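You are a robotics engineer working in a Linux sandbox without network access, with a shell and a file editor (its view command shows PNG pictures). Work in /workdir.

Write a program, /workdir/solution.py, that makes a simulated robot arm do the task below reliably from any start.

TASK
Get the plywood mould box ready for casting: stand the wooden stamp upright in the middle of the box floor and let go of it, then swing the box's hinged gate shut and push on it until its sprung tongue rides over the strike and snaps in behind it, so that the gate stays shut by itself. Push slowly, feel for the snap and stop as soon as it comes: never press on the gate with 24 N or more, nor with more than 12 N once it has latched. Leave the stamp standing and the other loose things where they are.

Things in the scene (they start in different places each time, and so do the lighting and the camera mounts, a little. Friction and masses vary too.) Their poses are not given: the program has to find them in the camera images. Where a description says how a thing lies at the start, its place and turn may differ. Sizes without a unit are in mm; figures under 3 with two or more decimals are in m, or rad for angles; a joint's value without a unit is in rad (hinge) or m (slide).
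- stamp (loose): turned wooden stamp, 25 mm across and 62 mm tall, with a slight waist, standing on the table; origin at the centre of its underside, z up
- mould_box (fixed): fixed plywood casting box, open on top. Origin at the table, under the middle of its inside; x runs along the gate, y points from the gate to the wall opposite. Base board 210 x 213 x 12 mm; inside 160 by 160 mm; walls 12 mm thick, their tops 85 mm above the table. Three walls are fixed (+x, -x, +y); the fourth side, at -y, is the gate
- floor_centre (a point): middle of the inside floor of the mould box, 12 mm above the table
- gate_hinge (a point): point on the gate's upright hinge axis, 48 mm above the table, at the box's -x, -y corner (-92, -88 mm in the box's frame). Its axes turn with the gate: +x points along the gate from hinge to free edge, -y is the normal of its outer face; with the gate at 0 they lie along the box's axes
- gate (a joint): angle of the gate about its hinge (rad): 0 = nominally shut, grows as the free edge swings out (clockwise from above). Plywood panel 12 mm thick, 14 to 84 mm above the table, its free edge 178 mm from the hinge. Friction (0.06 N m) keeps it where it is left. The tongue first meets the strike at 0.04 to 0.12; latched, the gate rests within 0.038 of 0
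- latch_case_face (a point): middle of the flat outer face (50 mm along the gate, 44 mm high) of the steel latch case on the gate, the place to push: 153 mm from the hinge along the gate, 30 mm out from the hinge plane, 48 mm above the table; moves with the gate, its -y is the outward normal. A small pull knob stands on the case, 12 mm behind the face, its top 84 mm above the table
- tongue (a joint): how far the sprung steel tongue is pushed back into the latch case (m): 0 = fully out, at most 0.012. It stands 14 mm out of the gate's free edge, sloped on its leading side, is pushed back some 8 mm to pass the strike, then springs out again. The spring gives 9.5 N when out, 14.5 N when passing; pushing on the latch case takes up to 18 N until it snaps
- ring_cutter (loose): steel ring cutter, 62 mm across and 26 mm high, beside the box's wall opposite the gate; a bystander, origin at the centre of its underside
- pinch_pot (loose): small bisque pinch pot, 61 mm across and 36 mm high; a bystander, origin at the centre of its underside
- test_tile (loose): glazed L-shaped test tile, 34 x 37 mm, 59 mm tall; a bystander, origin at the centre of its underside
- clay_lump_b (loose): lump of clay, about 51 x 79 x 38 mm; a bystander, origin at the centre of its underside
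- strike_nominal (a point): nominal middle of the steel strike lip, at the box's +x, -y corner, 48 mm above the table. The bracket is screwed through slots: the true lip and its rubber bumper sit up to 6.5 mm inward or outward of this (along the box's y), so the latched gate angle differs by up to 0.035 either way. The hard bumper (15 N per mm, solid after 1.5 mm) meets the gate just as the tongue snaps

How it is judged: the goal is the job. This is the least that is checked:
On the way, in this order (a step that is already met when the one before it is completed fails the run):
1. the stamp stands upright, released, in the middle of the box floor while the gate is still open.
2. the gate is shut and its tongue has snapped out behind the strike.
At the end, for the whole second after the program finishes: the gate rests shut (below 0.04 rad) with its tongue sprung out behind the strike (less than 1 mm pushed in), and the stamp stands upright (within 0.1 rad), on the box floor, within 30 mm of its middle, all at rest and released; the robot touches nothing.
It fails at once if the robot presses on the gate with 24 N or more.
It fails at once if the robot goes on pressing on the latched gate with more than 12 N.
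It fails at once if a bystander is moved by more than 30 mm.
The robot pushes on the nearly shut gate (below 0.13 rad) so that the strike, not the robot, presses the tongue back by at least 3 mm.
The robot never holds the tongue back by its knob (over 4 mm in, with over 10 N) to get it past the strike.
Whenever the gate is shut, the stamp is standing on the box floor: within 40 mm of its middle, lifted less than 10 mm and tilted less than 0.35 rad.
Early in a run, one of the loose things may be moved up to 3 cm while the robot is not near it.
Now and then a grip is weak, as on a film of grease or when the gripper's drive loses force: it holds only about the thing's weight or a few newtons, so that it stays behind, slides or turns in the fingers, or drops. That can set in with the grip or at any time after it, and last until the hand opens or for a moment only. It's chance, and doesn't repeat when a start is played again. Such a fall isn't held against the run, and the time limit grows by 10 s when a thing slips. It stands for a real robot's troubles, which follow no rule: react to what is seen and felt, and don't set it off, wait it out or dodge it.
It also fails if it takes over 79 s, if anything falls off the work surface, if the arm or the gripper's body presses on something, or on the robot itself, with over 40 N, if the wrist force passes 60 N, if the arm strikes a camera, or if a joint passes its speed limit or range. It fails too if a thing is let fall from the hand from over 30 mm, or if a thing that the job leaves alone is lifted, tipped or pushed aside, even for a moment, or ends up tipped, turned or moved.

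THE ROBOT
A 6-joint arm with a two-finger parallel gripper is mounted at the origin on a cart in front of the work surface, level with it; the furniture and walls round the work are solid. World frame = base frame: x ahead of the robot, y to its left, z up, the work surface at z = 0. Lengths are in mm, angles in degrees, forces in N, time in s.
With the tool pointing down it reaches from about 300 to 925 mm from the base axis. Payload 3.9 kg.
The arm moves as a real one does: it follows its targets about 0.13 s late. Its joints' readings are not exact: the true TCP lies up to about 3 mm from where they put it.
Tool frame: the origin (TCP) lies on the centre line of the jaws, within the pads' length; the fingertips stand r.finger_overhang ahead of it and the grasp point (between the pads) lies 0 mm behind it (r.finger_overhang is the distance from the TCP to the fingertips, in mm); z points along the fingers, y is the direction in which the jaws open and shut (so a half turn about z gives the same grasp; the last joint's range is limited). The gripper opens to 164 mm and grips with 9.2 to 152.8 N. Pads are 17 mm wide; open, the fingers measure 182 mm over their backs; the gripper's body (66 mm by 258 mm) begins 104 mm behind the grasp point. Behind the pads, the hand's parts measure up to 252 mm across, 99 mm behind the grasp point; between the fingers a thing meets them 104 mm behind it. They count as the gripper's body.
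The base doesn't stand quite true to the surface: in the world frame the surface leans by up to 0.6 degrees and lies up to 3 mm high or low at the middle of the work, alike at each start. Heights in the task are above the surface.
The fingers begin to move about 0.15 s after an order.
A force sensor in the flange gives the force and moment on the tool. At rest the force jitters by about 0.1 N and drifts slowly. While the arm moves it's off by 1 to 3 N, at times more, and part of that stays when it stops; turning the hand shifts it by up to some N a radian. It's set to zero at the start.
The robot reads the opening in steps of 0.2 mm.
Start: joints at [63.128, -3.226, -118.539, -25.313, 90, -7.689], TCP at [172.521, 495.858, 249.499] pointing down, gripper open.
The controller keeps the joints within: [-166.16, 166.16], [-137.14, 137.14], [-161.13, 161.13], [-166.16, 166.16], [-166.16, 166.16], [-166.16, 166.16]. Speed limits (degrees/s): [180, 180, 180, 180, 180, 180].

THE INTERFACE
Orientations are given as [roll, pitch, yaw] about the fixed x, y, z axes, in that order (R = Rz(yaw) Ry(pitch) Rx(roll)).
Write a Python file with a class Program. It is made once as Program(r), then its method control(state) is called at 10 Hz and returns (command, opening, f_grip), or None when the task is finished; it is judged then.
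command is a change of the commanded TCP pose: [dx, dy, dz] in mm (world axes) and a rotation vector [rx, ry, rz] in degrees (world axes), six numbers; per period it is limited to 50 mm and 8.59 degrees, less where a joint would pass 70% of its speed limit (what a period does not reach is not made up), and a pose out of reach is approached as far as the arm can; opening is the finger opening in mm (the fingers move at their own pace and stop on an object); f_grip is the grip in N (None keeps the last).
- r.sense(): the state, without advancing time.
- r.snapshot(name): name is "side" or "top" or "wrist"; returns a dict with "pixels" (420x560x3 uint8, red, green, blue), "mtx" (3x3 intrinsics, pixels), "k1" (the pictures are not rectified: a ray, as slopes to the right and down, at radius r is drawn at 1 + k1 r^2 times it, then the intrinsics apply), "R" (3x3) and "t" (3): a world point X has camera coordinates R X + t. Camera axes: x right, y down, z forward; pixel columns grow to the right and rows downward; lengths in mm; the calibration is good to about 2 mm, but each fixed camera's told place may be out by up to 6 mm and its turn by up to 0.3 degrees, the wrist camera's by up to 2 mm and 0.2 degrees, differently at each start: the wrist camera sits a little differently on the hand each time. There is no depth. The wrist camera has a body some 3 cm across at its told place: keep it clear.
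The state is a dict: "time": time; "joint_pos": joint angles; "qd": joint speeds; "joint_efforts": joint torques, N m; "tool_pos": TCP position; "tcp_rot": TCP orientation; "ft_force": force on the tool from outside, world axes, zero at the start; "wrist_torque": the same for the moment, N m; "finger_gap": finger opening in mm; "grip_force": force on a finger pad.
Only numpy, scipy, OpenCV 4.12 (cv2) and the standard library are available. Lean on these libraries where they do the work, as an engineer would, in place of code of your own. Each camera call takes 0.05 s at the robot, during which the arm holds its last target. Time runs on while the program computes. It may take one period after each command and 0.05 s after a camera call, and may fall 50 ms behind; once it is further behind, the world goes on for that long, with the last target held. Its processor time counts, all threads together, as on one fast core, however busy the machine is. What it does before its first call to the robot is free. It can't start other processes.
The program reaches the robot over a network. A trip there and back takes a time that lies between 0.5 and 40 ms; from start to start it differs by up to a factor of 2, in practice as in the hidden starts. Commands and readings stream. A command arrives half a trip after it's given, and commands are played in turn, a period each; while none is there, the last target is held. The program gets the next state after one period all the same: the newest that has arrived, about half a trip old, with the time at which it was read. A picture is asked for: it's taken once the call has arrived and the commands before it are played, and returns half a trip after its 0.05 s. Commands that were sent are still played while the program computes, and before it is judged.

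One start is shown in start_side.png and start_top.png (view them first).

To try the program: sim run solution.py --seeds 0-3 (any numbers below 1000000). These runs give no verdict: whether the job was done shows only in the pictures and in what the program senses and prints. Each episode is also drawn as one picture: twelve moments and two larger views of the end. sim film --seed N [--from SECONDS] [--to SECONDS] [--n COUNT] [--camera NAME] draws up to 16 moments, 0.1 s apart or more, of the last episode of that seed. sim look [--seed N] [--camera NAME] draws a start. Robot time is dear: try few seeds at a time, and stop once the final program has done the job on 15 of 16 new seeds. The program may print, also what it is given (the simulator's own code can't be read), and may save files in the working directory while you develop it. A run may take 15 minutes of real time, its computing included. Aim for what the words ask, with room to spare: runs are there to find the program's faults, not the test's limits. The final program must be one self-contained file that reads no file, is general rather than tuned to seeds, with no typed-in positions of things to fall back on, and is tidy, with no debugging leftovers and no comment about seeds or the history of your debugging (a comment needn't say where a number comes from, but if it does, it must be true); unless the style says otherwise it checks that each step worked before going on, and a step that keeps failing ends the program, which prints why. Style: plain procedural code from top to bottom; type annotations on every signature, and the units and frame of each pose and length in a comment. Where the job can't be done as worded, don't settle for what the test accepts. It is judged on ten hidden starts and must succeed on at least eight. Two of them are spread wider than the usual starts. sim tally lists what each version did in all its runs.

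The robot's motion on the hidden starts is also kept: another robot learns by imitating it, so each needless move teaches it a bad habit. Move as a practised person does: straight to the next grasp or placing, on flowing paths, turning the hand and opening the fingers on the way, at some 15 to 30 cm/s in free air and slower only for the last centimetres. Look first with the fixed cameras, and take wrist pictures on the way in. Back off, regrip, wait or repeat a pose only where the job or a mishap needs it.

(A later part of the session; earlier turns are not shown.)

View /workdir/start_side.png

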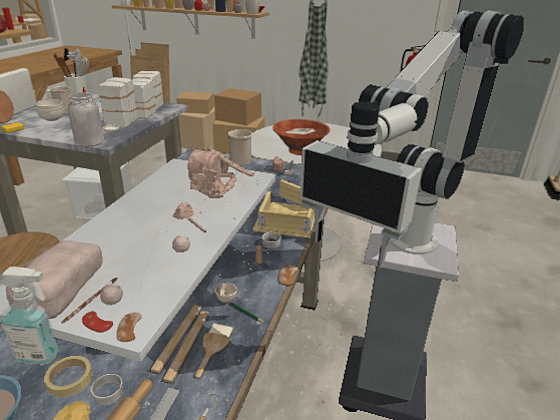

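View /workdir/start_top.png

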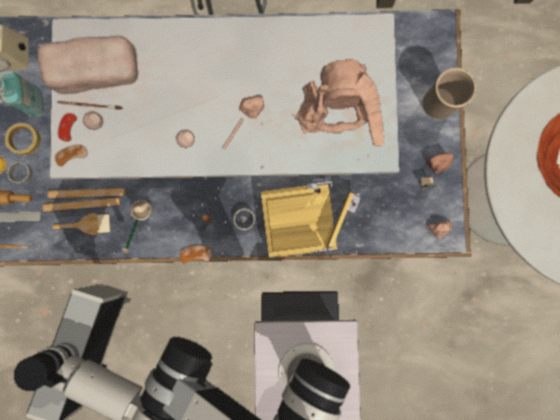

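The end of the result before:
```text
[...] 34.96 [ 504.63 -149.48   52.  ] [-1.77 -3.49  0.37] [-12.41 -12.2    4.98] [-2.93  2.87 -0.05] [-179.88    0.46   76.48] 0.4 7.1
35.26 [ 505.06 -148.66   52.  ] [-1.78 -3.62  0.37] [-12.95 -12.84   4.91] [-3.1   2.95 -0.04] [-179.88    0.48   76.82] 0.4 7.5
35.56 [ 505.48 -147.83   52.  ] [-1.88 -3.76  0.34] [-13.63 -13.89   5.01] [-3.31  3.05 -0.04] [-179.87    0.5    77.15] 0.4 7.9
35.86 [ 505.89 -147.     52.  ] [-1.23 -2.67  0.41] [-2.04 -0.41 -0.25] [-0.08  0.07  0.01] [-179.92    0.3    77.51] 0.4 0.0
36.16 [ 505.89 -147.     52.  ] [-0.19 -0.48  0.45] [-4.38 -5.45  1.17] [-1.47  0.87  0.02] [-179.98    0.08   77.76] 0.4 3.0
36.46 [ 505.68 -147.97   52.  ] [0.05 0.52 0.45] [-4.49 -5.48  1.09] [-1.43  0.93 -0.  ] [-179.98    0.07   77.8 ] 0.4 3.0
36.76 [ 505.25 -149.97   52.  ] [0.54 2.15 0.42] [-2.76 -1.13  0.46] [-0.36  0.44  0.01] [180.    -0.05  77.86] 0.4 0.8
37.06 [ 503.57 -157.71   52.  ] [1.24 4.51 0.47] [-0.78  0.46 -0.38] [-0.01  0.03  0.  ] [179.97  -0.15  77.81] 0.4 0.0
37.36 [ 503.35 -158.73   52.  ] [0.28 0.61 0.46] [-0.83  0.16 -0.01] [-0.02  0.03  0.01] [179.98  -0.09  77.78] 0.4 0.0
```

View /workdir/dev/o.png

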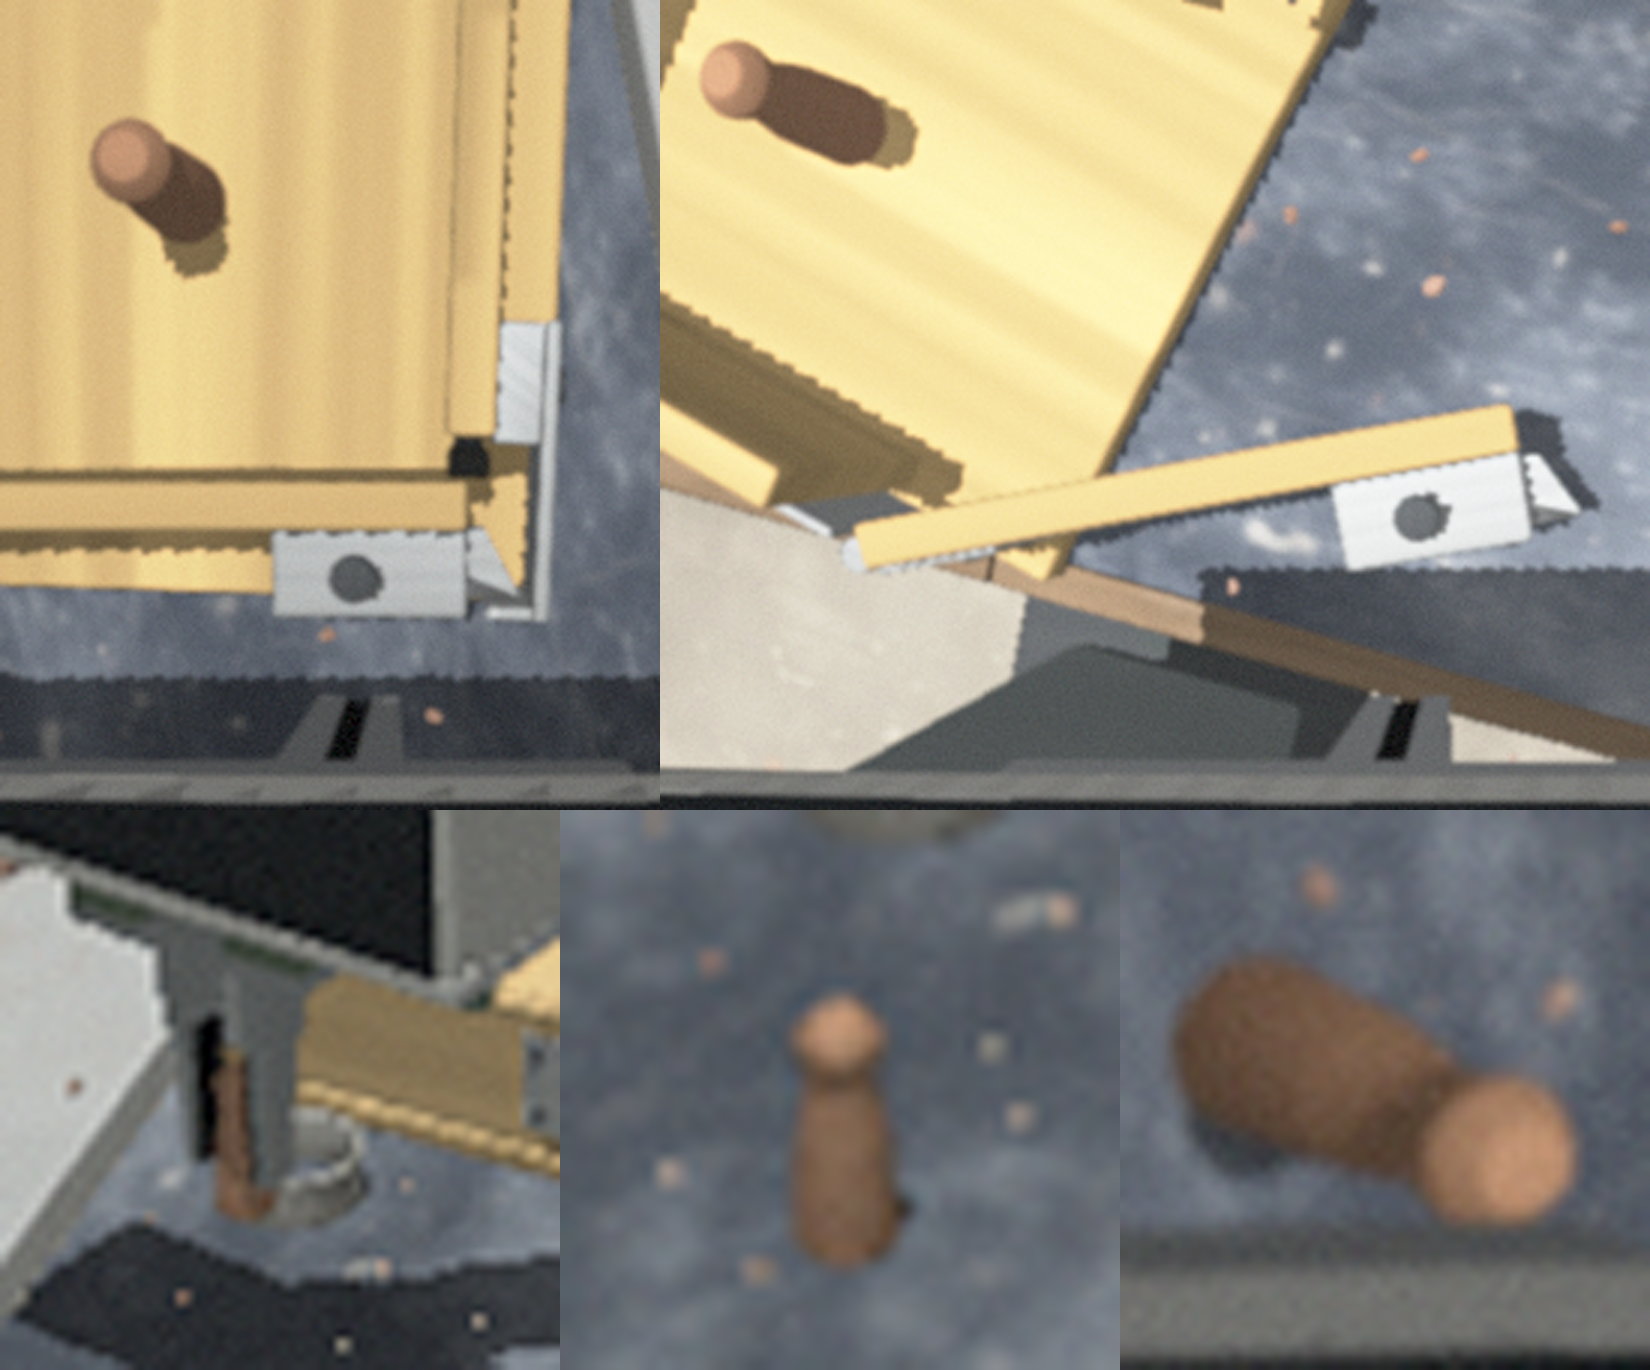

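```bash
cd /workdir; cat > dev/rect.py <<'E'
import sys;sys.path.insert(0,'dev')
from lib import *
log,pics=pickle.load(open('data/ex1.pkl','rb'))
P={t:d for t,s,d in pics}
cx,cy,yaw=474.6,-14,np.radians(-14)
def rect(c,z,S=2.2):
    g=np.arange(-140,140,1/S); X,Y=np.meshgrid(g,-g)
    W=np.stack([cx+X*np.cos(yaw)-Y*np.sin(yaw),cy+X*np.sin(yaw)+Y*np.cos(yaw),X*0+z],-1)
    uv=proj(c,W).reshape(len(g),len(g),2).astype('f4')
    im=cv2.remap(c['pixels'],uv[...,0],uv[...,1],cv2.INTER_CUBIC)
    for v in range(-120,121,20):
        k=int((v+140)*S); col=(255,0,0) if v in(-80,80) else (0,120,255)
        im[k,::3]=col; im[::3,k]=col
    cv2.putText(im,'z=%d'%z,(5,20),0,.6,(255,0,0))
    return im
a=np.hstack([rect(P['end']['wrist'],85),rect(P['left']['wrist'],85),rect(P['gate']['wrist'],85)])
b=np.hstack([rect(P['end']['wrist'],12),rect(P['start']['side'],12),rect(P['gate']['wrist'],12)])
c=np.hstack([rect(P['start']['top'],85),rect(P['start']['top'],12),rect(P['start']['side'],85)])
cv2.imwrite('dev/o.png',np.vstack([a,b,c])[...,::-1])
for f in ('data/c000_946.pkl','data/c001_948.pkl'):
    d=pickle.load(open(f,'rb'))
    for n in ('top','side','wrist'):
        out=[]
        for X in ([700,400,15],[660,150,15],[560,400,0],[420,420,0],[200,500,-800],[470,-14,12]):
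            u=proj(d[n],X)[0].astype(int)
            if 3<u[0]<556 and 3<u[1]<416: out.append(d[n]['pixels'][u[1]-2:u[1]+3,u[0]-2:u[0]+3].mean((0,1)).round())
            else: out.append(None)
        print(n,*out)
E
python3 dev/rect.py
```

View /workdir/dev/o.png

```text
top [175. 166. 151.] [195. 189. 173.] [94. 96. 98.] [114. 116. 118.] [167. 152. 126.] [222. 188. 105.]
side [214. 210. 198.] [207. 203. 192.] [114. 117. 121.] [134. 138. 141.] None [231. 207. 141.]
wrist None None [120. 120. 125.] [150. 150. 154.] [208. 190. 165.] None
top [197. 195. 191.] [195. 195. 191.] [ 86.  92. 102.] [122. 128. 138.] [164. 155. 138.] [237. 206. 131.]
side [194. 195. 191.] [189. 192. 189.] [101. 107. 116.] [122. 129. 137.] None [158. 137.  99.]
wrist None None [ 97. 103. 113.] [125. 131. 143.] [169. 162. 149.] None
```

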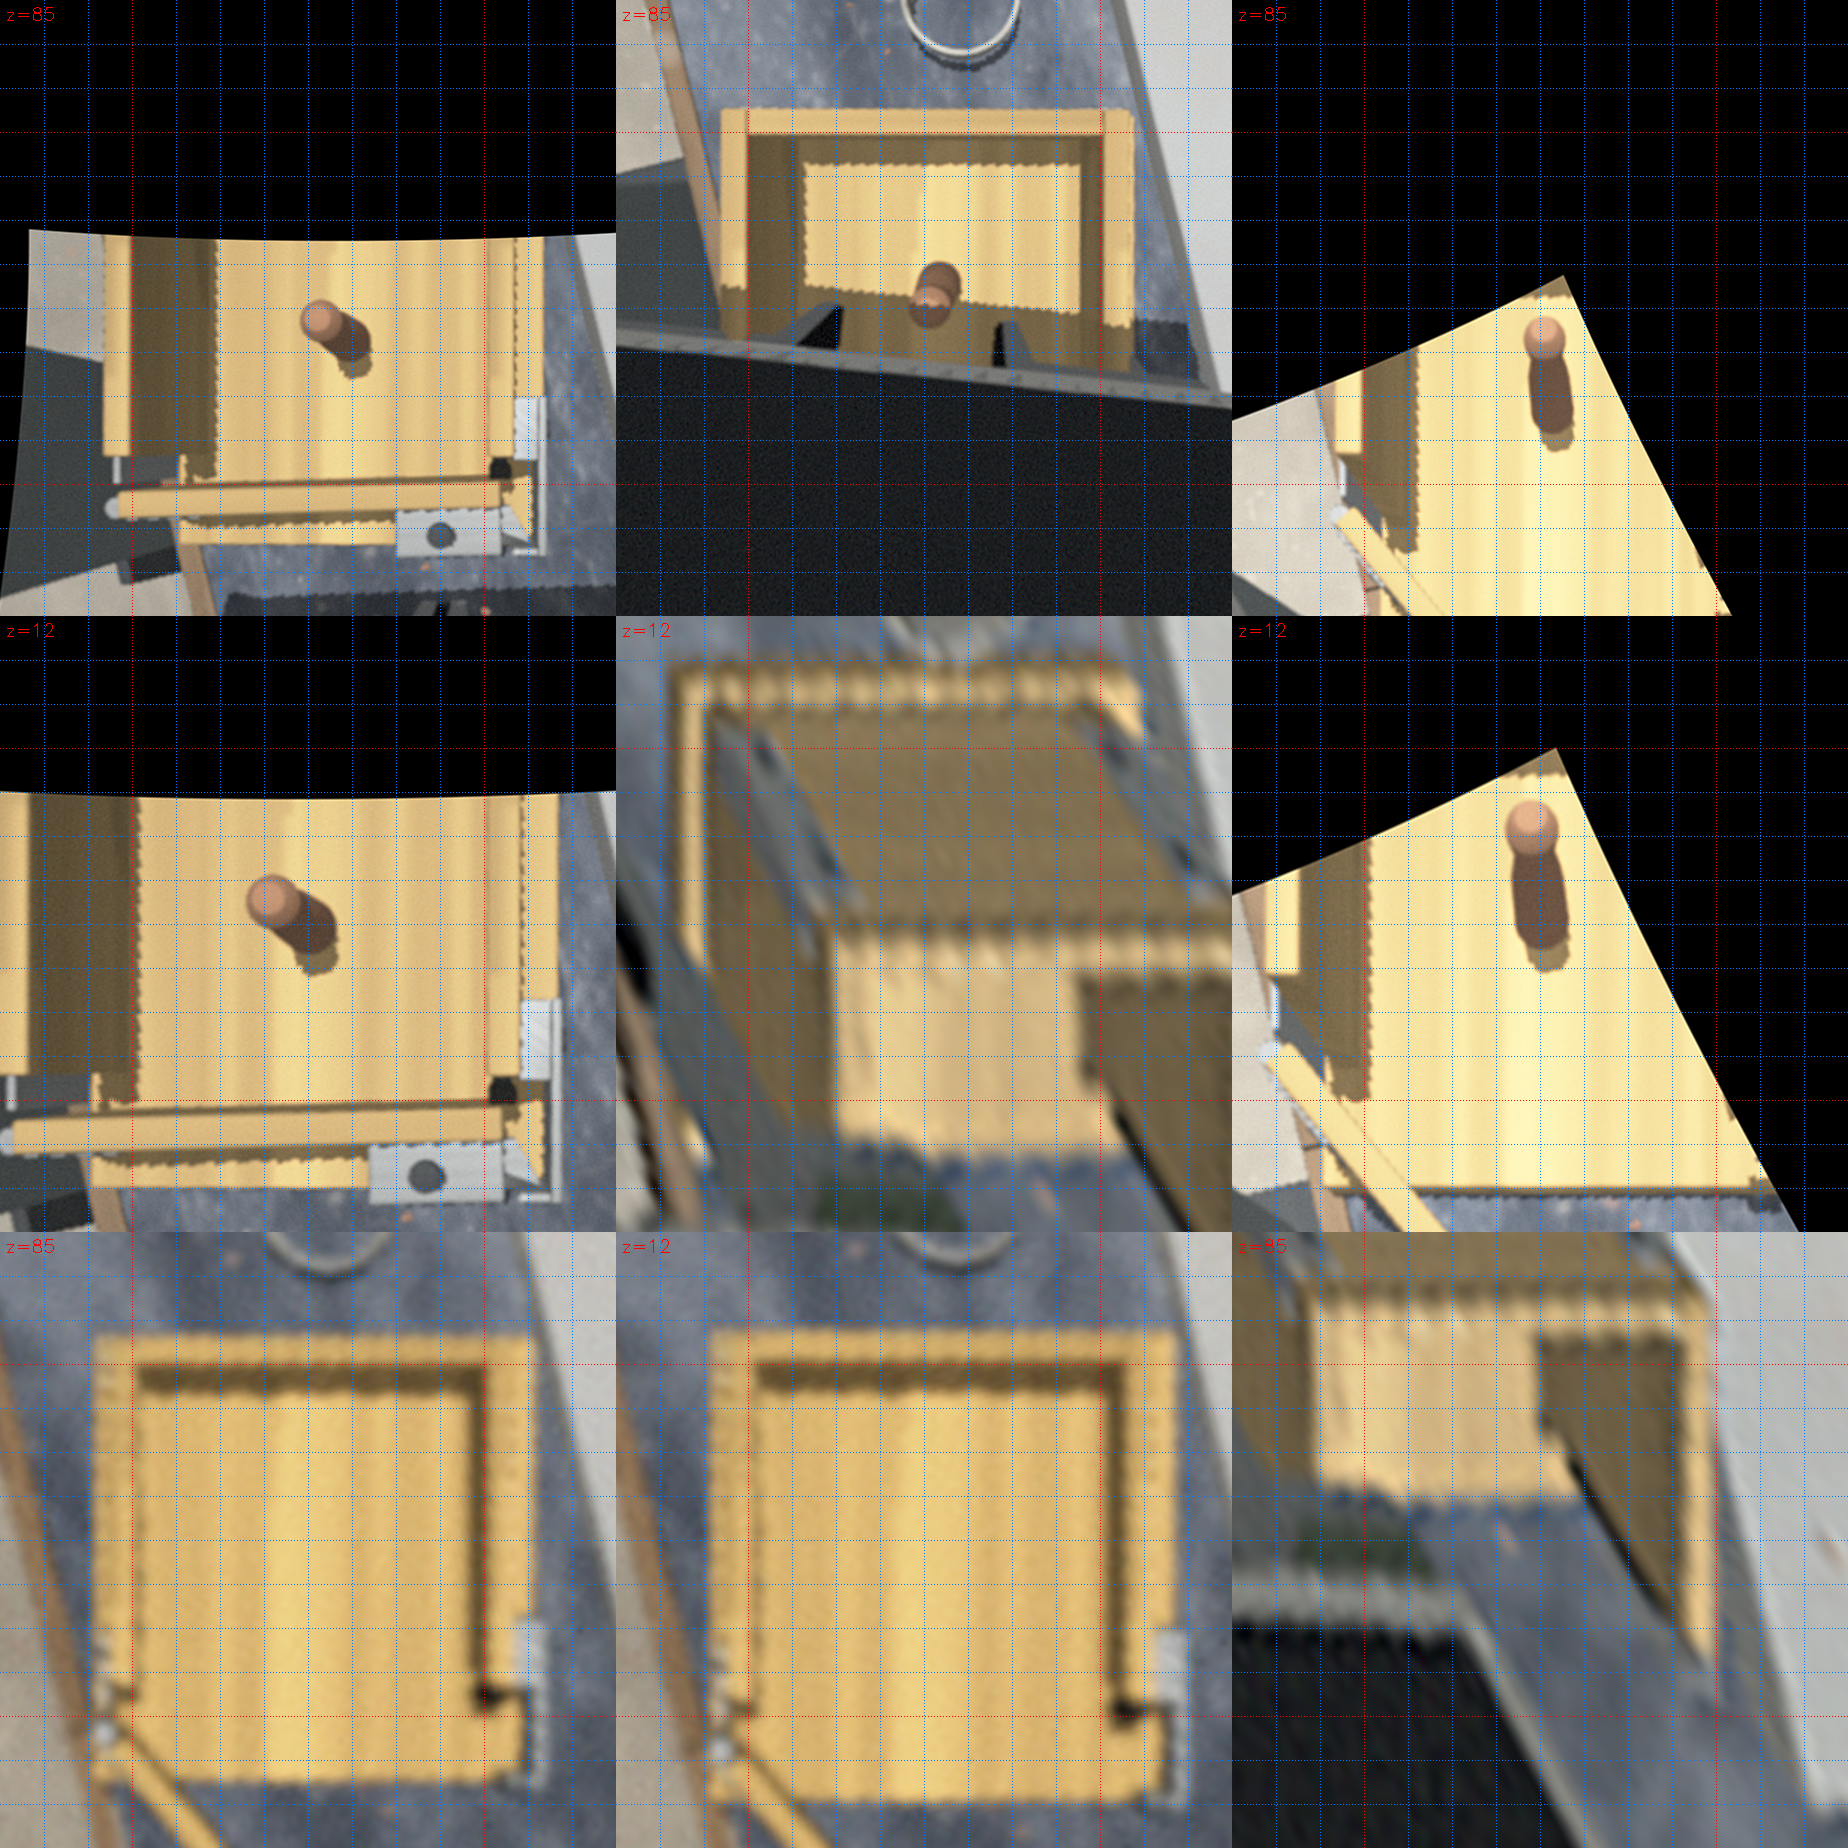

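```bash
cd /workdir; mkdir -p looks; for s in $(seq 0 29); do for c in top wrist side; do f=$(sim look --seed $s --camera $c | awk '{print $2}'); mv $f looks/${c}_$s.png; done; done
cat > dev/col.py <<'E'
import cv2,numpy as np
np.set_printoptions(precision=2,suppress=True,linewidth=160)
def ch(im):
    L=np.log(cv2.GaussianBlur(im,(3,3),0).astype('f4')+8); return np.dstack([L[...,2]-L[...,1],L[...,1]-L[...,0]])
ims=[]
for s in range(30):
    t,w,sd=[cv2.imread('looks/%s_%d.png'%(c,s)) for c in('top','wrist','side')]
    ct,cw,cs=ch(t),ch(w),ch(sd)
    m=lambda c:np.median(c.reshape(-1,2),0)
    print(s,'topmed',m(ct),'board',m(ct[40:90,170:280])-m(ct),'floorT-floorW',m(ct[290:330,150:230])-m(cw[50:200,100:300]),'sidemed-top',m(cs)-m(ct), 'boardS-T',m(cs[250:290,120:160])-m(ct[40:90,170:280]))
    if s<18:
        c=(ct-m(ct))[150:280,110:470]; v=np.dstack([c[...,0]*0,c[...,1]*400+60,c[...,0]*400+60]).clip(0,255).astype('u1'); ims.append(cv2.resize(v,None,fx=1.7,fy=1.7))
cv2.imwrite('dev/o.png',np.vstack([np.hstack(ims[i:i+3]) for i in range(0,18,3)]))
E
python3 dev/col.py
```

View /workdir/dev/o.png

```text
0 topmed [0.02 0.05] board [-0.02 -0.03] floorT-floorW [0.01 0.03] sidemed-top [-0.02  0.01] boardS-T [-0.02 -0.01]
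1 topmed [0.05 0.11] board [-0.02 -0.03] floorT-floorW [-0.01  0.04] sidemed-top [-0.02 -0.02] boardS-T [-0.01 -0.03]
2 topmed [0.03 0.06] board [-0.03 -0.03] floorT-floorW [0.01 0.03] sidemed-top [-0.03 -0.  ] boardS-T [-0.01 -0.02]
3 topmed [0.02 0.02] board [-0.02 -0.02] floorT-floorW [ 0.01 -0.02] sidemed-top [-0.02  0.03] boardS-T [-0.01  0.01]
4 topmed [-0.01  0.01] board [-0.03 -0.06] floorT-floorW [-0.01  0.01] sidemed-top [0.01 0.03] boardS-T [0.01 0.03]
5 topmed [0. 0.] board [-0.05 -0.07] floorT-floorW [ 0. -0.] sidemed-top [0.01 0.06] boardS-T [0.01 0.06]
6 topmed [ 0.01 -0.01] board [-0.02 -0.04] floorT-floorW [ 0.01 -0.02] sidemed-top [-0.01  0.03] boardS-T [-0.01  0.02]
7 topmed [0.   0.01] board [-0.03 -0.05] floorT-floorW [-0.01  0.  ] sidemed-top [-0.01  0.04] boardS-T [0.01 0.04]
8 topmed [-0.01  0.  ] board [-0.05 -0.06] floorT-floorW [-0.02 -0.  ] sidemed-top [0.01 0.11] boardS-T [0.01 0.09]
9 topmed [0.   0.03] board [-0.03 -0.06] floorT-floorW [-0.    0.01] sidemed-top [0.   0.03] boardS-T [0.01 0.04]
10 topmed [0.05 0.07] board [-0.02 -0.03] floorT-floorW [ 0.01 -0.01] sidemed-top [-0.02  0.03] boardS-T [-0.01  0.02]
11 topmed [0.03 0.04] board [-0.02 -0.03] floorT-floorW [-0.01  0.02] sidemed-top [-0.02  0.02] boardS-T [-0.01  0.01]
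12 topmed [0.   0.01] board [-0.03 -0.04] floorT-floorW [0.01 0.01] sidemed-top [0.   0.04] boardS-T [0.01 0.03]
13 topmed [0.01 0.04] board [-0.02 -0.03] floorT-floorW [-0.01  0.02] sidemed-top [-0.01  0.01] boardS-T [ 0.   -0.01]
14 topmed [0.04 0.06] board [-0.02 -0.03] floorT-floorW [0.01 0.02] sidemed-top [-0.02  0.02] boardS-T [-0.01  0.01]
15 topmed [0.   0.02] board [-0.03 -0.06] floorT-floorW [-0.    0.02] sidemed-top [0.   0.02] boardS-T [-0.01  0.02]
16 topmed [-0.01  0.02] board [-0.04 -0.06] floorT-floorW [-0.01  0.01] sidemed-top [0.01 0.04] boardS-T [0.01 0.04]
17 topmed [0.   0.12] board [-0.05 -0.02] floorT-floorW [-0.    0.03] sidemed-top [ 0.05 -0.01] boardS-T [ 0.09 -0.02]
18 topmed [0.04 0.08] board [-0.02 -0.03] floorT-floorW [-0.    0.01] sidemed-top [-0.02 -0.01] boardS-T [-0.01 -0.01]
19 topmed [0.02 0.05] board [-0.02 -0.03] floorT-floorW [0.   0.02] sidemed-top [-0.01  0.01] boardS-T [-0.01  0.01]
20 topmed [0.03 0.06] board [-0.02 -0.03] floorT-floorW [0.01 0.02] sidemed-top [-0.02 -0.01] boardS-T [-0.01 -0.01]
21 topmed [0.01 0.02] board [-0.04 -0.03] floorT-floorW [-0.01 -0.01] sidemed-top [-0.02  0.03] boardS-T [0.01 0.02]
22 topmed [0.01 0.01] board [-0.04 -0.07] floorT-floorW [0.01 0.  ] sidemed-top [-0.01  0.06] boardS-T [-0.01  0.06]
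23 topmed [0.06 0.1 ] board [-0.02 -0.03] floorT-floorW [0.   0.02] sidemed-top [-0.02  0.01] boardS-T [-0.01  0.  ]
24 topmed [ 0.   -0.01] board [-0.02 -0.04] floorT-floorW [0. 0.] sidemed-top [-0.01  0.05] boardS-T [-0.02  0.02]
25 topmed [0.03 0.06] board [-0.02 -0.03] floorT-floorW [-0.  0.] sidemed-top [-0.01  0.02] boardS-T [0. 0.]
26 topmed [0.   0.01] board [-0.02 -0.02] floorT-floorW [-0. -0.] sidemed-top [-0.01  0.04] boardS-T [-0.    0.03]
27 topmed [0.01 0.04] board [-0.04 -0.03] floorT-floorW [-0.01  0.03] sidemed-top [-0.01  0.01] boardS-T [0.02 0.01]
28 topmed [0.01 0.  ] board [-0.02 -0.03] floorT-floorW [ 0.01 -0.  ] sidemed-top [-0.02  0.03] boardS-T [-0.02  0.02]
29 topmed [0.04 0.08] board [-0.02 -0.03] floorT-floorW [0.   0.02] sidemed-top [-0.02  0.  ] boardS-T [-0.02 -0.01]
```

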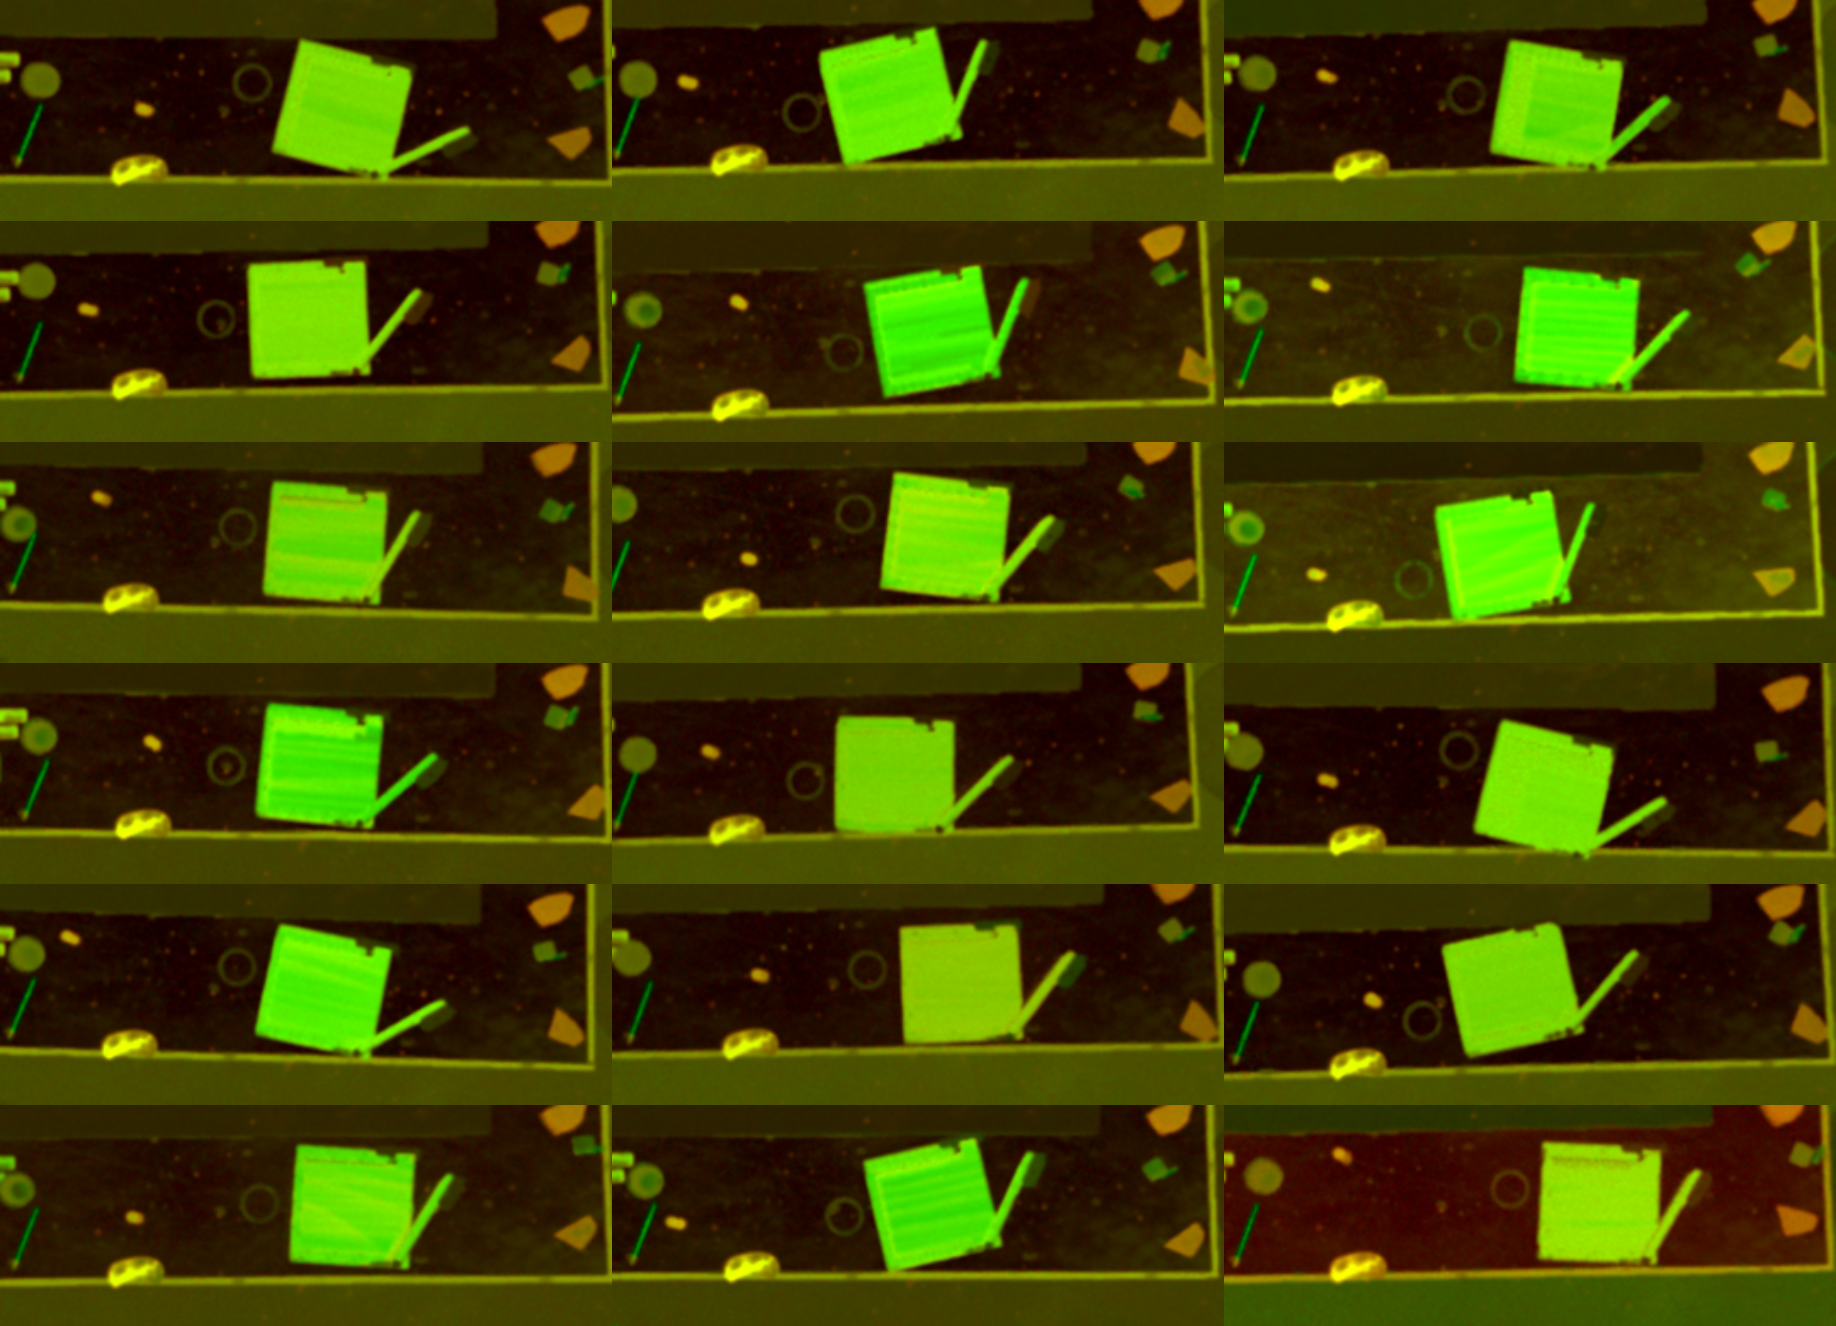

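```bash
cd /workdir; cat > dev/mk2.py <<'E'
s=open('dev/ex1.py').read()
a=s.index("        s.snap('start'); s.op=60"); b=s.index("    def control")
s=s[:a]+'''        s.op=40; s.f=12
        yield from s.move([475,331,110],down(70),2)
        for z in (64,58,52,46,42,38,34,30,26,22,17):
            yield from s.move([475,331,z],down(70),.8 if z==64 else .2,1); s.op=0
            yield from s.move(s.p,s.R,.6); print(z,s.st['tool_pos'][2].round(1),round(s.st['finger_gap'],1),round(s.st['grip_force'],1)); s.op=32
            yield from s.move(s.p,s.R,.3)
'''+s[b:]
open('dev/ex2.py','w').write(s)
E
python3 dev/mk2.py; sim run dev/ex2.py --seeds 0
cat > dev/prof.py <<'E'
import sys;sys.path.insert(0,'dev')
from lib import *
log,pics=pickle.load(open('data/ex1.pkl','rb'))
P={t:d for t,s,d in pics}
for t,box in(('gate',(0,0,100,70)),('above',(220,180,300,250)),('low',(220,190,300,260))):
  im=P[t]['wrist']['pixels'].astype('f4');L=np.log(im+8);a=L[...,0]-L[...,1];b=L[...,1]-L[...,2]
  print(t)
  if t=='gate':
    for u,v in((25,27),(55,38),(80,45),(60,10),(300,60)): print(a[v-1:v+2,u-1:u+2].mean().round(2),b[v-1:v+2,u-1:u+2].mean().round(2))
  else:
    for v in range(200,250,8): print(a[v,250:258].mean().round(2),b[v,250:258].mean().round(2))
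E
python3 dev/prof.py
```

```text
seed 0: ran (17.11 s)
  peaks (forces smoothed over 0.04 s; joint_speed as a share of its limit): {'wrist_N': 1.13, 'joint_speed': 0.15}
  printed:
    64 64.6 19.3 12.0
    58 58.5 20.0 12.0
    52 52.5 20.6 12.0
    46 46.5 21.0 12.0
    42 42.5 21.5 12.0
    38 38.5 21.7 12.0
    34 34.4 22.1 12.0
    30 30.4 22.4 12.0
    26 26.4 22.8 12.0
    22 22.5 23.0 12.0
    17 17.5 23.4 12.0
seed 0 drawn, picture: /workdir/pics/film_4_0.png
1 run
gate
0.25 0.23
0.25 0.2
0.15 0.32
0.09 0.33
-0.05 -0.08
above
0.08 0.01
0.24 0.22
0.26 0.24
0.24 0.24
0.24 0.21
-0.07 -0.08
-0.05 -0.08
low
-0.06 -0.09
-0.06 -0.09
0.25 0.22
0.24 0.23
0.25 0.21
0.25 0.2
0.24 0.22
```

```bash
cd /workdir; for s in $(seq 30 69); do for c in top wrist; do f=$(sim look --seed $s --camera $c | awk '{print $2}'); mv $f looks/${c}_$s.png; done; done
cat > dev/col2.py <<'E'
import cv2,numpy as np
np.set_printoptions(precision=2,suppress=True,linewidth=160)
def ch(im):
    L=np.log(cv2.GaussianBlur(im,(3,3),0).astype('f4')+8); return np.dstack([L[...,2]-L[...,1],L[...,1]-L[...,0]])
ims=[]
hs=lambda v:'(%3.0f %.2f)'%(np.degrees(np.arctan2(v[1],v[0])),np.hypot(*v))
for s in range(70):
    t,w=[cv2.imread('looks/%s_%d.png'%(c,s)) for c in('top','wrist')]
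    ct,cw=ch(t),ch(w); m=np.median(ct.reshape(-1,2),0); ct-=m; cw-=m
    def blobs(c,mask,lo,hi):
        n,l,st,ce=cv2.connectedComponentsWithStats(cv2.morphologyEx(mask.astype('u1'),cv2.MORPH_OPEN,np.ones((3,3))))
        return [(ce[i],np.median(c[cv2.erode((l==i).astype('u1'),np.ones((3,3)))>0],0),st[i,4]) for i in range(1,n) if lo<st[i,4]<hi]
    box=[b for b in blobs(ct,ct[...,1]>.25,3000,9000) if b[0][0]<400]
    sp=[b for b in blobs(ct,ct[...,0]>.13,25,150) if 150<b[0][0]<250 and 170<b[0][1]<250]
    sw=[b for b in blobs(cw,cw[...,0]>.13,200,900) if b[0][0]>440 and b[0][1]>140]
    print(s,'box',[hs(b[1]) for b in box],'stampT',[(hs(b[1]),int(b[2])) for b in sp],'stampW',[hs(b[1]) for b in sw],'benchT',np.median(ct[200:240,215:230].reshape(-1,2),0),'benchW',np.median(cw[110:200,430:470].reshape(-1,2),0))
    if s>=30: ims.append(np.hstack([t[150:280,110:470]]))
cv2.imwrite('dev/o.png',np.vstack([np.hstack(ims[i:i+5]) for i in range(0,40,5)]))
E
python3 dev/col2.py
```

View /workdir/dev/o.png

```text
0 box ['( 69 0.43)'] stampT [('( 40 0.38)', 66)] stampW ['( 37 0.29)'] benchT [-0.09 -0.15] benchW [-0.07 -0.12]
1 box ['( 76 0.46)'] stampT [('( 40 0.39)', 71), ('( 51 0.27)', 33)] stampW ['( 14 0.18)'] benchT [-0.07 -0.14] benchW [-0.05 -0.13]
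2 box ['( 73 0.43)'] stampT [('( 37 0.38)', 65)] stampW ['( 36 0.30)'] benchT [-0.08 -0.15] benchW [-0.06 -0.12]
3 box ['( 68 0.45)'] stampT [('( 39 0.37)', 65)] stampW ['( 43 0.31)'] benchT [-0.08 -0.15] benchW [-0.06 -0.08]
4 box ['( 89 0.46)'] stampT [('( 42 0.42)', 70)] stampW ['( 34 0.32)'] benchT [-0.06 -0.12] benchW [-0.02 -0.08]
5 box ['( 85 0.49)'] stampT [('( 46 0.46)', 76)] stampW ['( 42 0.37)'] benchT [-0.03 -0.07] benchW [-0.02 -0.03]
6 box ['( 71 0.41)'] stampT [('( 35 0.34)', 64)] stampW ['( 44 0.34)'] benchT [-0.07 -0.12] benchW [-0.06 -0.07]
7 box ['( 69 0.46)'] stampT [('( 42 0.43)', 57)] stampW [] benchT [-0.06 -0.12] benchW [-0.03 -0.08]
8 box ['( 79 0.53)'] stampT [('( 48 0.50)', 76)] stampW ['( 42 0.43)'] benchT [-0.   -0.03] benchW [ 0.02 -0.01]
9 box ['( 86 0.44)'] stampT [('( 41 0.42)', 67)] stampW ['( 35 0.29)'] benchT [-0.06 -0.13] benchW [-0.04 -0.09]
10 box ['( 68 0.40)'] stampT [('( 36 0.34)', 63)] stampW ['( 41 0.32)'] benchT [-0.06 -0.12] benchW [-0.06 -0.09]
11 box ['( 70 0.46)'] stampT [('( 37 0.37)', 67)] stampW ['( 35 0.31)'] benchT [-0.09 -0.17] benchW [-0.05 -0.11]
12 box ['( 82 0.46)'] stampT [('( 40 0.41)', 68)] stampW [] benchT [-0.07 -0.14] benchW [-0.05 -0.1 ]
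13 box ['( 60 0.40)'] stampT [('( 36 0.34)', 60)] stampW ['( 35 0.29)'] benchT [-0.08 -0.14] benchW [-0.05 -0.11]
14 box ['( 69 0.42)'] stampT [('( 40 0.39)', 69)] stampW [] benchT [-0.08 -0.15] benchW [-0.06 -0.11]
15 box ['( 76 0.43)'] stampT [('( 42 0.35)', 59)] stampW ['( 36 0.29)'] benchT [-0.05 -0.12] benchW [-0.03 -0.09]
16 box ['( 84 0.42)'] stampT [] stampW ['( 24 0.20)'] benchT [-0.06 -0.12] benchW [-0.02 -0.09]
17 box ['( 61 0.47)'] stampT [('( 28 0.36)', 80)] stampW [] benchT [ 0.   -0.14] benchW [-0.01 -0.12]
18 box ['( 65 0.44)'] stampT [('( 40 0.39)', 67)] stampW ['( 38 0.31)'] benchT [-0.09 -0.16] benchW [-0.05 -0.11]
19 box ['( 73 0.45)'] stampT [('( 36 0.36)', 55)] stampW ['( 36 0.30)'] benchT [-0.05 -0.12] benchW [-0.05 -0.12]
20 box ['( 70 0.45)'] stampT [('( 40 0.38)', 74)] stampW ['( 37 0.28)'] benchT [-0.09 -0.16] benchW [-0.06 -0.12]
21 box ['( 77 0.41)'] stampT [('( 36 0.34)', 60)] stampW ['( 40 0.32)'] benchT [-0.07 -0.13] benchW [-0.04 -0.09]
22 box ['( 92 0.40)'] stampT [('( 44 0.44)', 71)] stampW [] benchT [-0.04 -0.1 ] benchW [-0.03 -0.06]
23 box ['( 72 0.49)'] stampT [('( 39 0.38)', 67), ('( 50 0.27)', 37)] stampW [] benchT [-0.08 -0.14] benchW [-0.06 -0.11]
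24 box ['( 88 0.45)'] stampT [] stampW [] benchT [-0.06 -0.12] benchW [-0.04 -0.07]
25 box ['( 63 0.38)'] stampT [('( 36 0.32)', 62)] stampW ['( 39 0.31)'] benchT [-0.07 -0.13] benchW [-0.06 -0.1 ]
26 box ['( 61 0.41)'] stampT [('( 38 0.37)', 65)] stampW ['( 40 0.33)'] benchT [-0.07 -0.13] benchW [-0.05 -0.09]
27 box ['( 66 0.45)'] stampT [('( 40 0.42)', 67)] stampW ['( 34 0.31)'] benchT [-0.07 -0.14] benchW [-0.04 -0.12]
28 box ['( 74 0.44)'] stampT [] stampW [] benchT [-0.09 -0.15] benchW [-0.07 -0.1 ]
29 box ['( 68 0.44)'] stampT [('( 38 0.38)', 68)] stampW [] benchT [-0.09 -0.16] benchW [-0.06 -0.12]
30 box ['( 71 0.47)'] stampT [('( 40 0.37)', 65), ('( 47 0.26)', 27), ('( 48 0.25)', 30)] stampW ['( 42 0.29)'] benchT [-0.08 -0.15] benchW [-0.08 -0.1 ]
31 box ['( 69 0.43)'] stampT [('( 40 0.44)', 67)] stampW [] benchT [-0.05 -0.13] benchW [-0.   -0.09]
32 box ['( 70 0.44)'] stampT [('( 45 0.39)', 57)] stampW ['( 41 0.34)'] benchT [-0.09 -0.15] benchW [-0.05 -0.07]
33 box ['( 86 0.39)'] stampT [('( 42 0.38)', 67)] stampW ['( 42 0.33)'] benchT [-0.1  -0.16] benchW [-0.06 -0.08]
34 box ['( 79 0.40)'] stampT [('( 35 0.37)', 66)] stampW ['( 38 0.35)'] benchT [-0.03 -0.1 ] benchW [-0.02 -0.08]
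35 box ['( 64 0.44)'] stampT [('( 32 0.36)', 57)] stampW ['( 33 0.37)'] benchT [-0.03 -0.12] benchW [ 0.  -0.1]
36 box ['( 68 0.51)'] stampT [('( 41 0.42)', 69)] stampW [] benchT [-0.03 -0.08] benchW [-0.01 -0.05]
37 box ['( 74 0.41)'] stampT [('( 43 0.41)', 69)] stampW ['( 39 0.33)'] benchT [-0.08 -0.14] benchW [-0.05 -0.1 ]
38 box ['( 86 0.45)'] stampT [('( 37 0.39)', 62)] stampW [] benchT [-0.06 -0.13] benchW [-0.04 -0.07]
39 box ['( 73 0.45)'] stampT [('( 41 0.44)', 71)] stampW ['( 42 0.37)'] benchT [-0.05 -0.11] benchW [-0.02 -0.05]
40 box ['( 66 0.41)'] stampT [('( 37 0.37)', 64)] stampW [] benchT [-0.07 -0.13] benchW [-0.04 -0.09]
41 box ['( 65 0.44)'] stampT [('( 38 0.35)', 62)] stampW [] benchT [-0.09 -0.15] benchW [-0.08 -0.11]
42 box ['( 72 0.44)'] stampT [('( 38 0.35)', 56)] stampW ['( 38 0.30)'] benchT [-0.07 -0.13] benchW [-0.04 -0.08]
43 box ['( 69 0.48)'] stampT [('( 37 0.46)', 79)] stampW ['( 37 0.38)'] benchT [-0.01 -0.11] benchW [ 0.   -0.07]
44 box ['( 72 0.50)'] stampT [('( 37 0.40)', 80)] stampW ['( 36 0.32)'] benchT [-0.06 -0.14] benchW [-0.05 -0.11]
45 box ['( 71 0.50)'] stampT [('( 38 0.37)', 72)] stampW ['( 36 0.29)'] benchT [-0.09 -0.17] benchW [-0.06 -0.12]
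46 box ['( 71 0.50)'] stampT [('( 41 0.45)', 73)] stampW ['( 38 0.36)'] benchT [-0.05 -0.12] benchW [-0.01 -0.08]
47 box ['( 75 0.44)'] stampT [('( 41 0.41)', 65)] stampW ['( 41 0.32)'] benchT [-0.09 -0.15] benchW [-0.07 -0.1 ]
48 box ['( 77 0.40)'] stampT [('( 34 0.43)', 72)] stampW ['( 30 0.31)'] benchT [-0.04 -0.16] benchW [-0.02 -0.13]
49 box ['( 60 0.42)'] stampT [('( 36 0.36)', 60)] stampW ['( 40 0.33)'] benchT [-0.07 -0.14] benchW [-0.04 -0.08]
50 box ['( 66 0.42)'] stampT [('( 38 0.37)', 64)] stampW ['( 40 0.30)'] benchT [-0.08 -0.15] benchW [-0.07 -0.11]
51 box ['( 90 0.44)'] stampT [('( 45 0.46)', 80)] stampW ['( 41 0.37)'] benchT [-0.03 -0.07] benchW [-0.02 -0.06]
52 box ['( 71 0.47)'] stampT [('( 38 0.38)', 72)] stampW ['( 40 0.32)'] benchT [-0.08 -0.16] benchW [-0.07 -0.1 ]
53 box ['( 70 0.45)'] stampT [('( 37 0.38)', 69)] stampW ['( 34 0.26)'] benchT [-0.08 -0.15] benchW [-0.05 -0.1 ]
54 box ['( 69 0.40)'] stampT [('( 38 0.36)', 56)] stampW ['( 41 0.33)'] benchT [-0.04 -0.1 ] benchW [-0.05 -0.08]
55 box ['( 69 0.51)'] stampT [('( 39 0.43)', 72)] stampW ['( 37 0.32)'] benchT [-0.06 -0.13] benchW [-0.04 -0.09]
56 box ['( 70 0.47)'] stampT [('( 40 0.40)', 64)] stampW [] benchT [-0.08 -0.16] benchW [-0.05 -0.12]
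57 box ['( 73 0.43)'] stampT [('( 41 0.41)', 62)] stampW ['( 38 0.33)'] benchT [-0.09 -0.15] benchW [-0.04 -0.1 ]
58 box ['( 71 0.45)'] stampT [] stampW ['( 34 0.27)'] benchT [-0.05 -0.11] benchW [-0.06 -0.12]
59 box ['( 87 0.39)'] stampT [('( 40 0.39)', 64)] stampW ['( 41 0.35)'] benchT [-0.07 -0.13] benchW [-0.04 -0.08]
60 box ['( 71 0.43)'] stampT [('( 31 0.31)', 73)] stampW [] benchT [-0.05 -0.13] benchW [-0.03 -0.09]
61 box ['( 79 0.42)'] stampT [('( 41 0.41)', 55)] stampW [] benchT [-0.08 -0.15] benchW [-0.03 -0.06]
62 box ['( 86 0.43)'] stampT [('( 42 0.42)', 65)] stampW [] benchT [-0.07 -0.13] benchW [-0.05 -0.09]
63 box ['( 67 0.43)'] stampT [('( 36 0.36)', 68)] stampW ['( 36 0.30)'] benchT [-0.04 -0.12] benchW [-0.05 -0.11]
64 box ['( 91 0.35)'] stampT [('( 44 0.40)', 60)] stampW ['( 25 0.21)'] benchT [-0.06 -0.12] benchW [-0.03 -0.09]
65 box ['( 69 0.45)'] stampT [('( 41 0.38)', 79)] stampW ['( 34 0.28)'] benchT [-0.1  -0.15] benchW [-0.05 -0.1 ]
66 box ['( 65 0.45)'] stampT [('( 42 0.44)', 59)] stampW [] benchT [-0.06 -0.13] benchW [-0.04 -0.09]
67 box ['( 74 0.48)'] stampT [('( 36 0.44)', 82)] stampW ['( 35 0.32)'] benchT [-0.03 -0.14] benchW [-0.03 -0.11]
68 box ['( 64 0.43)'] stampT [('( 37 0.33)', 59)] stampW ['( 34 0.27)'] benchT [-0.08 -0.14] benchW [-0.06 -0.12]
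69 box ['( 77 0.42)'] stampT [('( 34 0.34)', 58)] stampW ['( 25 0.21)'] benchT [-0.07 -0.15] benchW [-0.05 -0.11]
```

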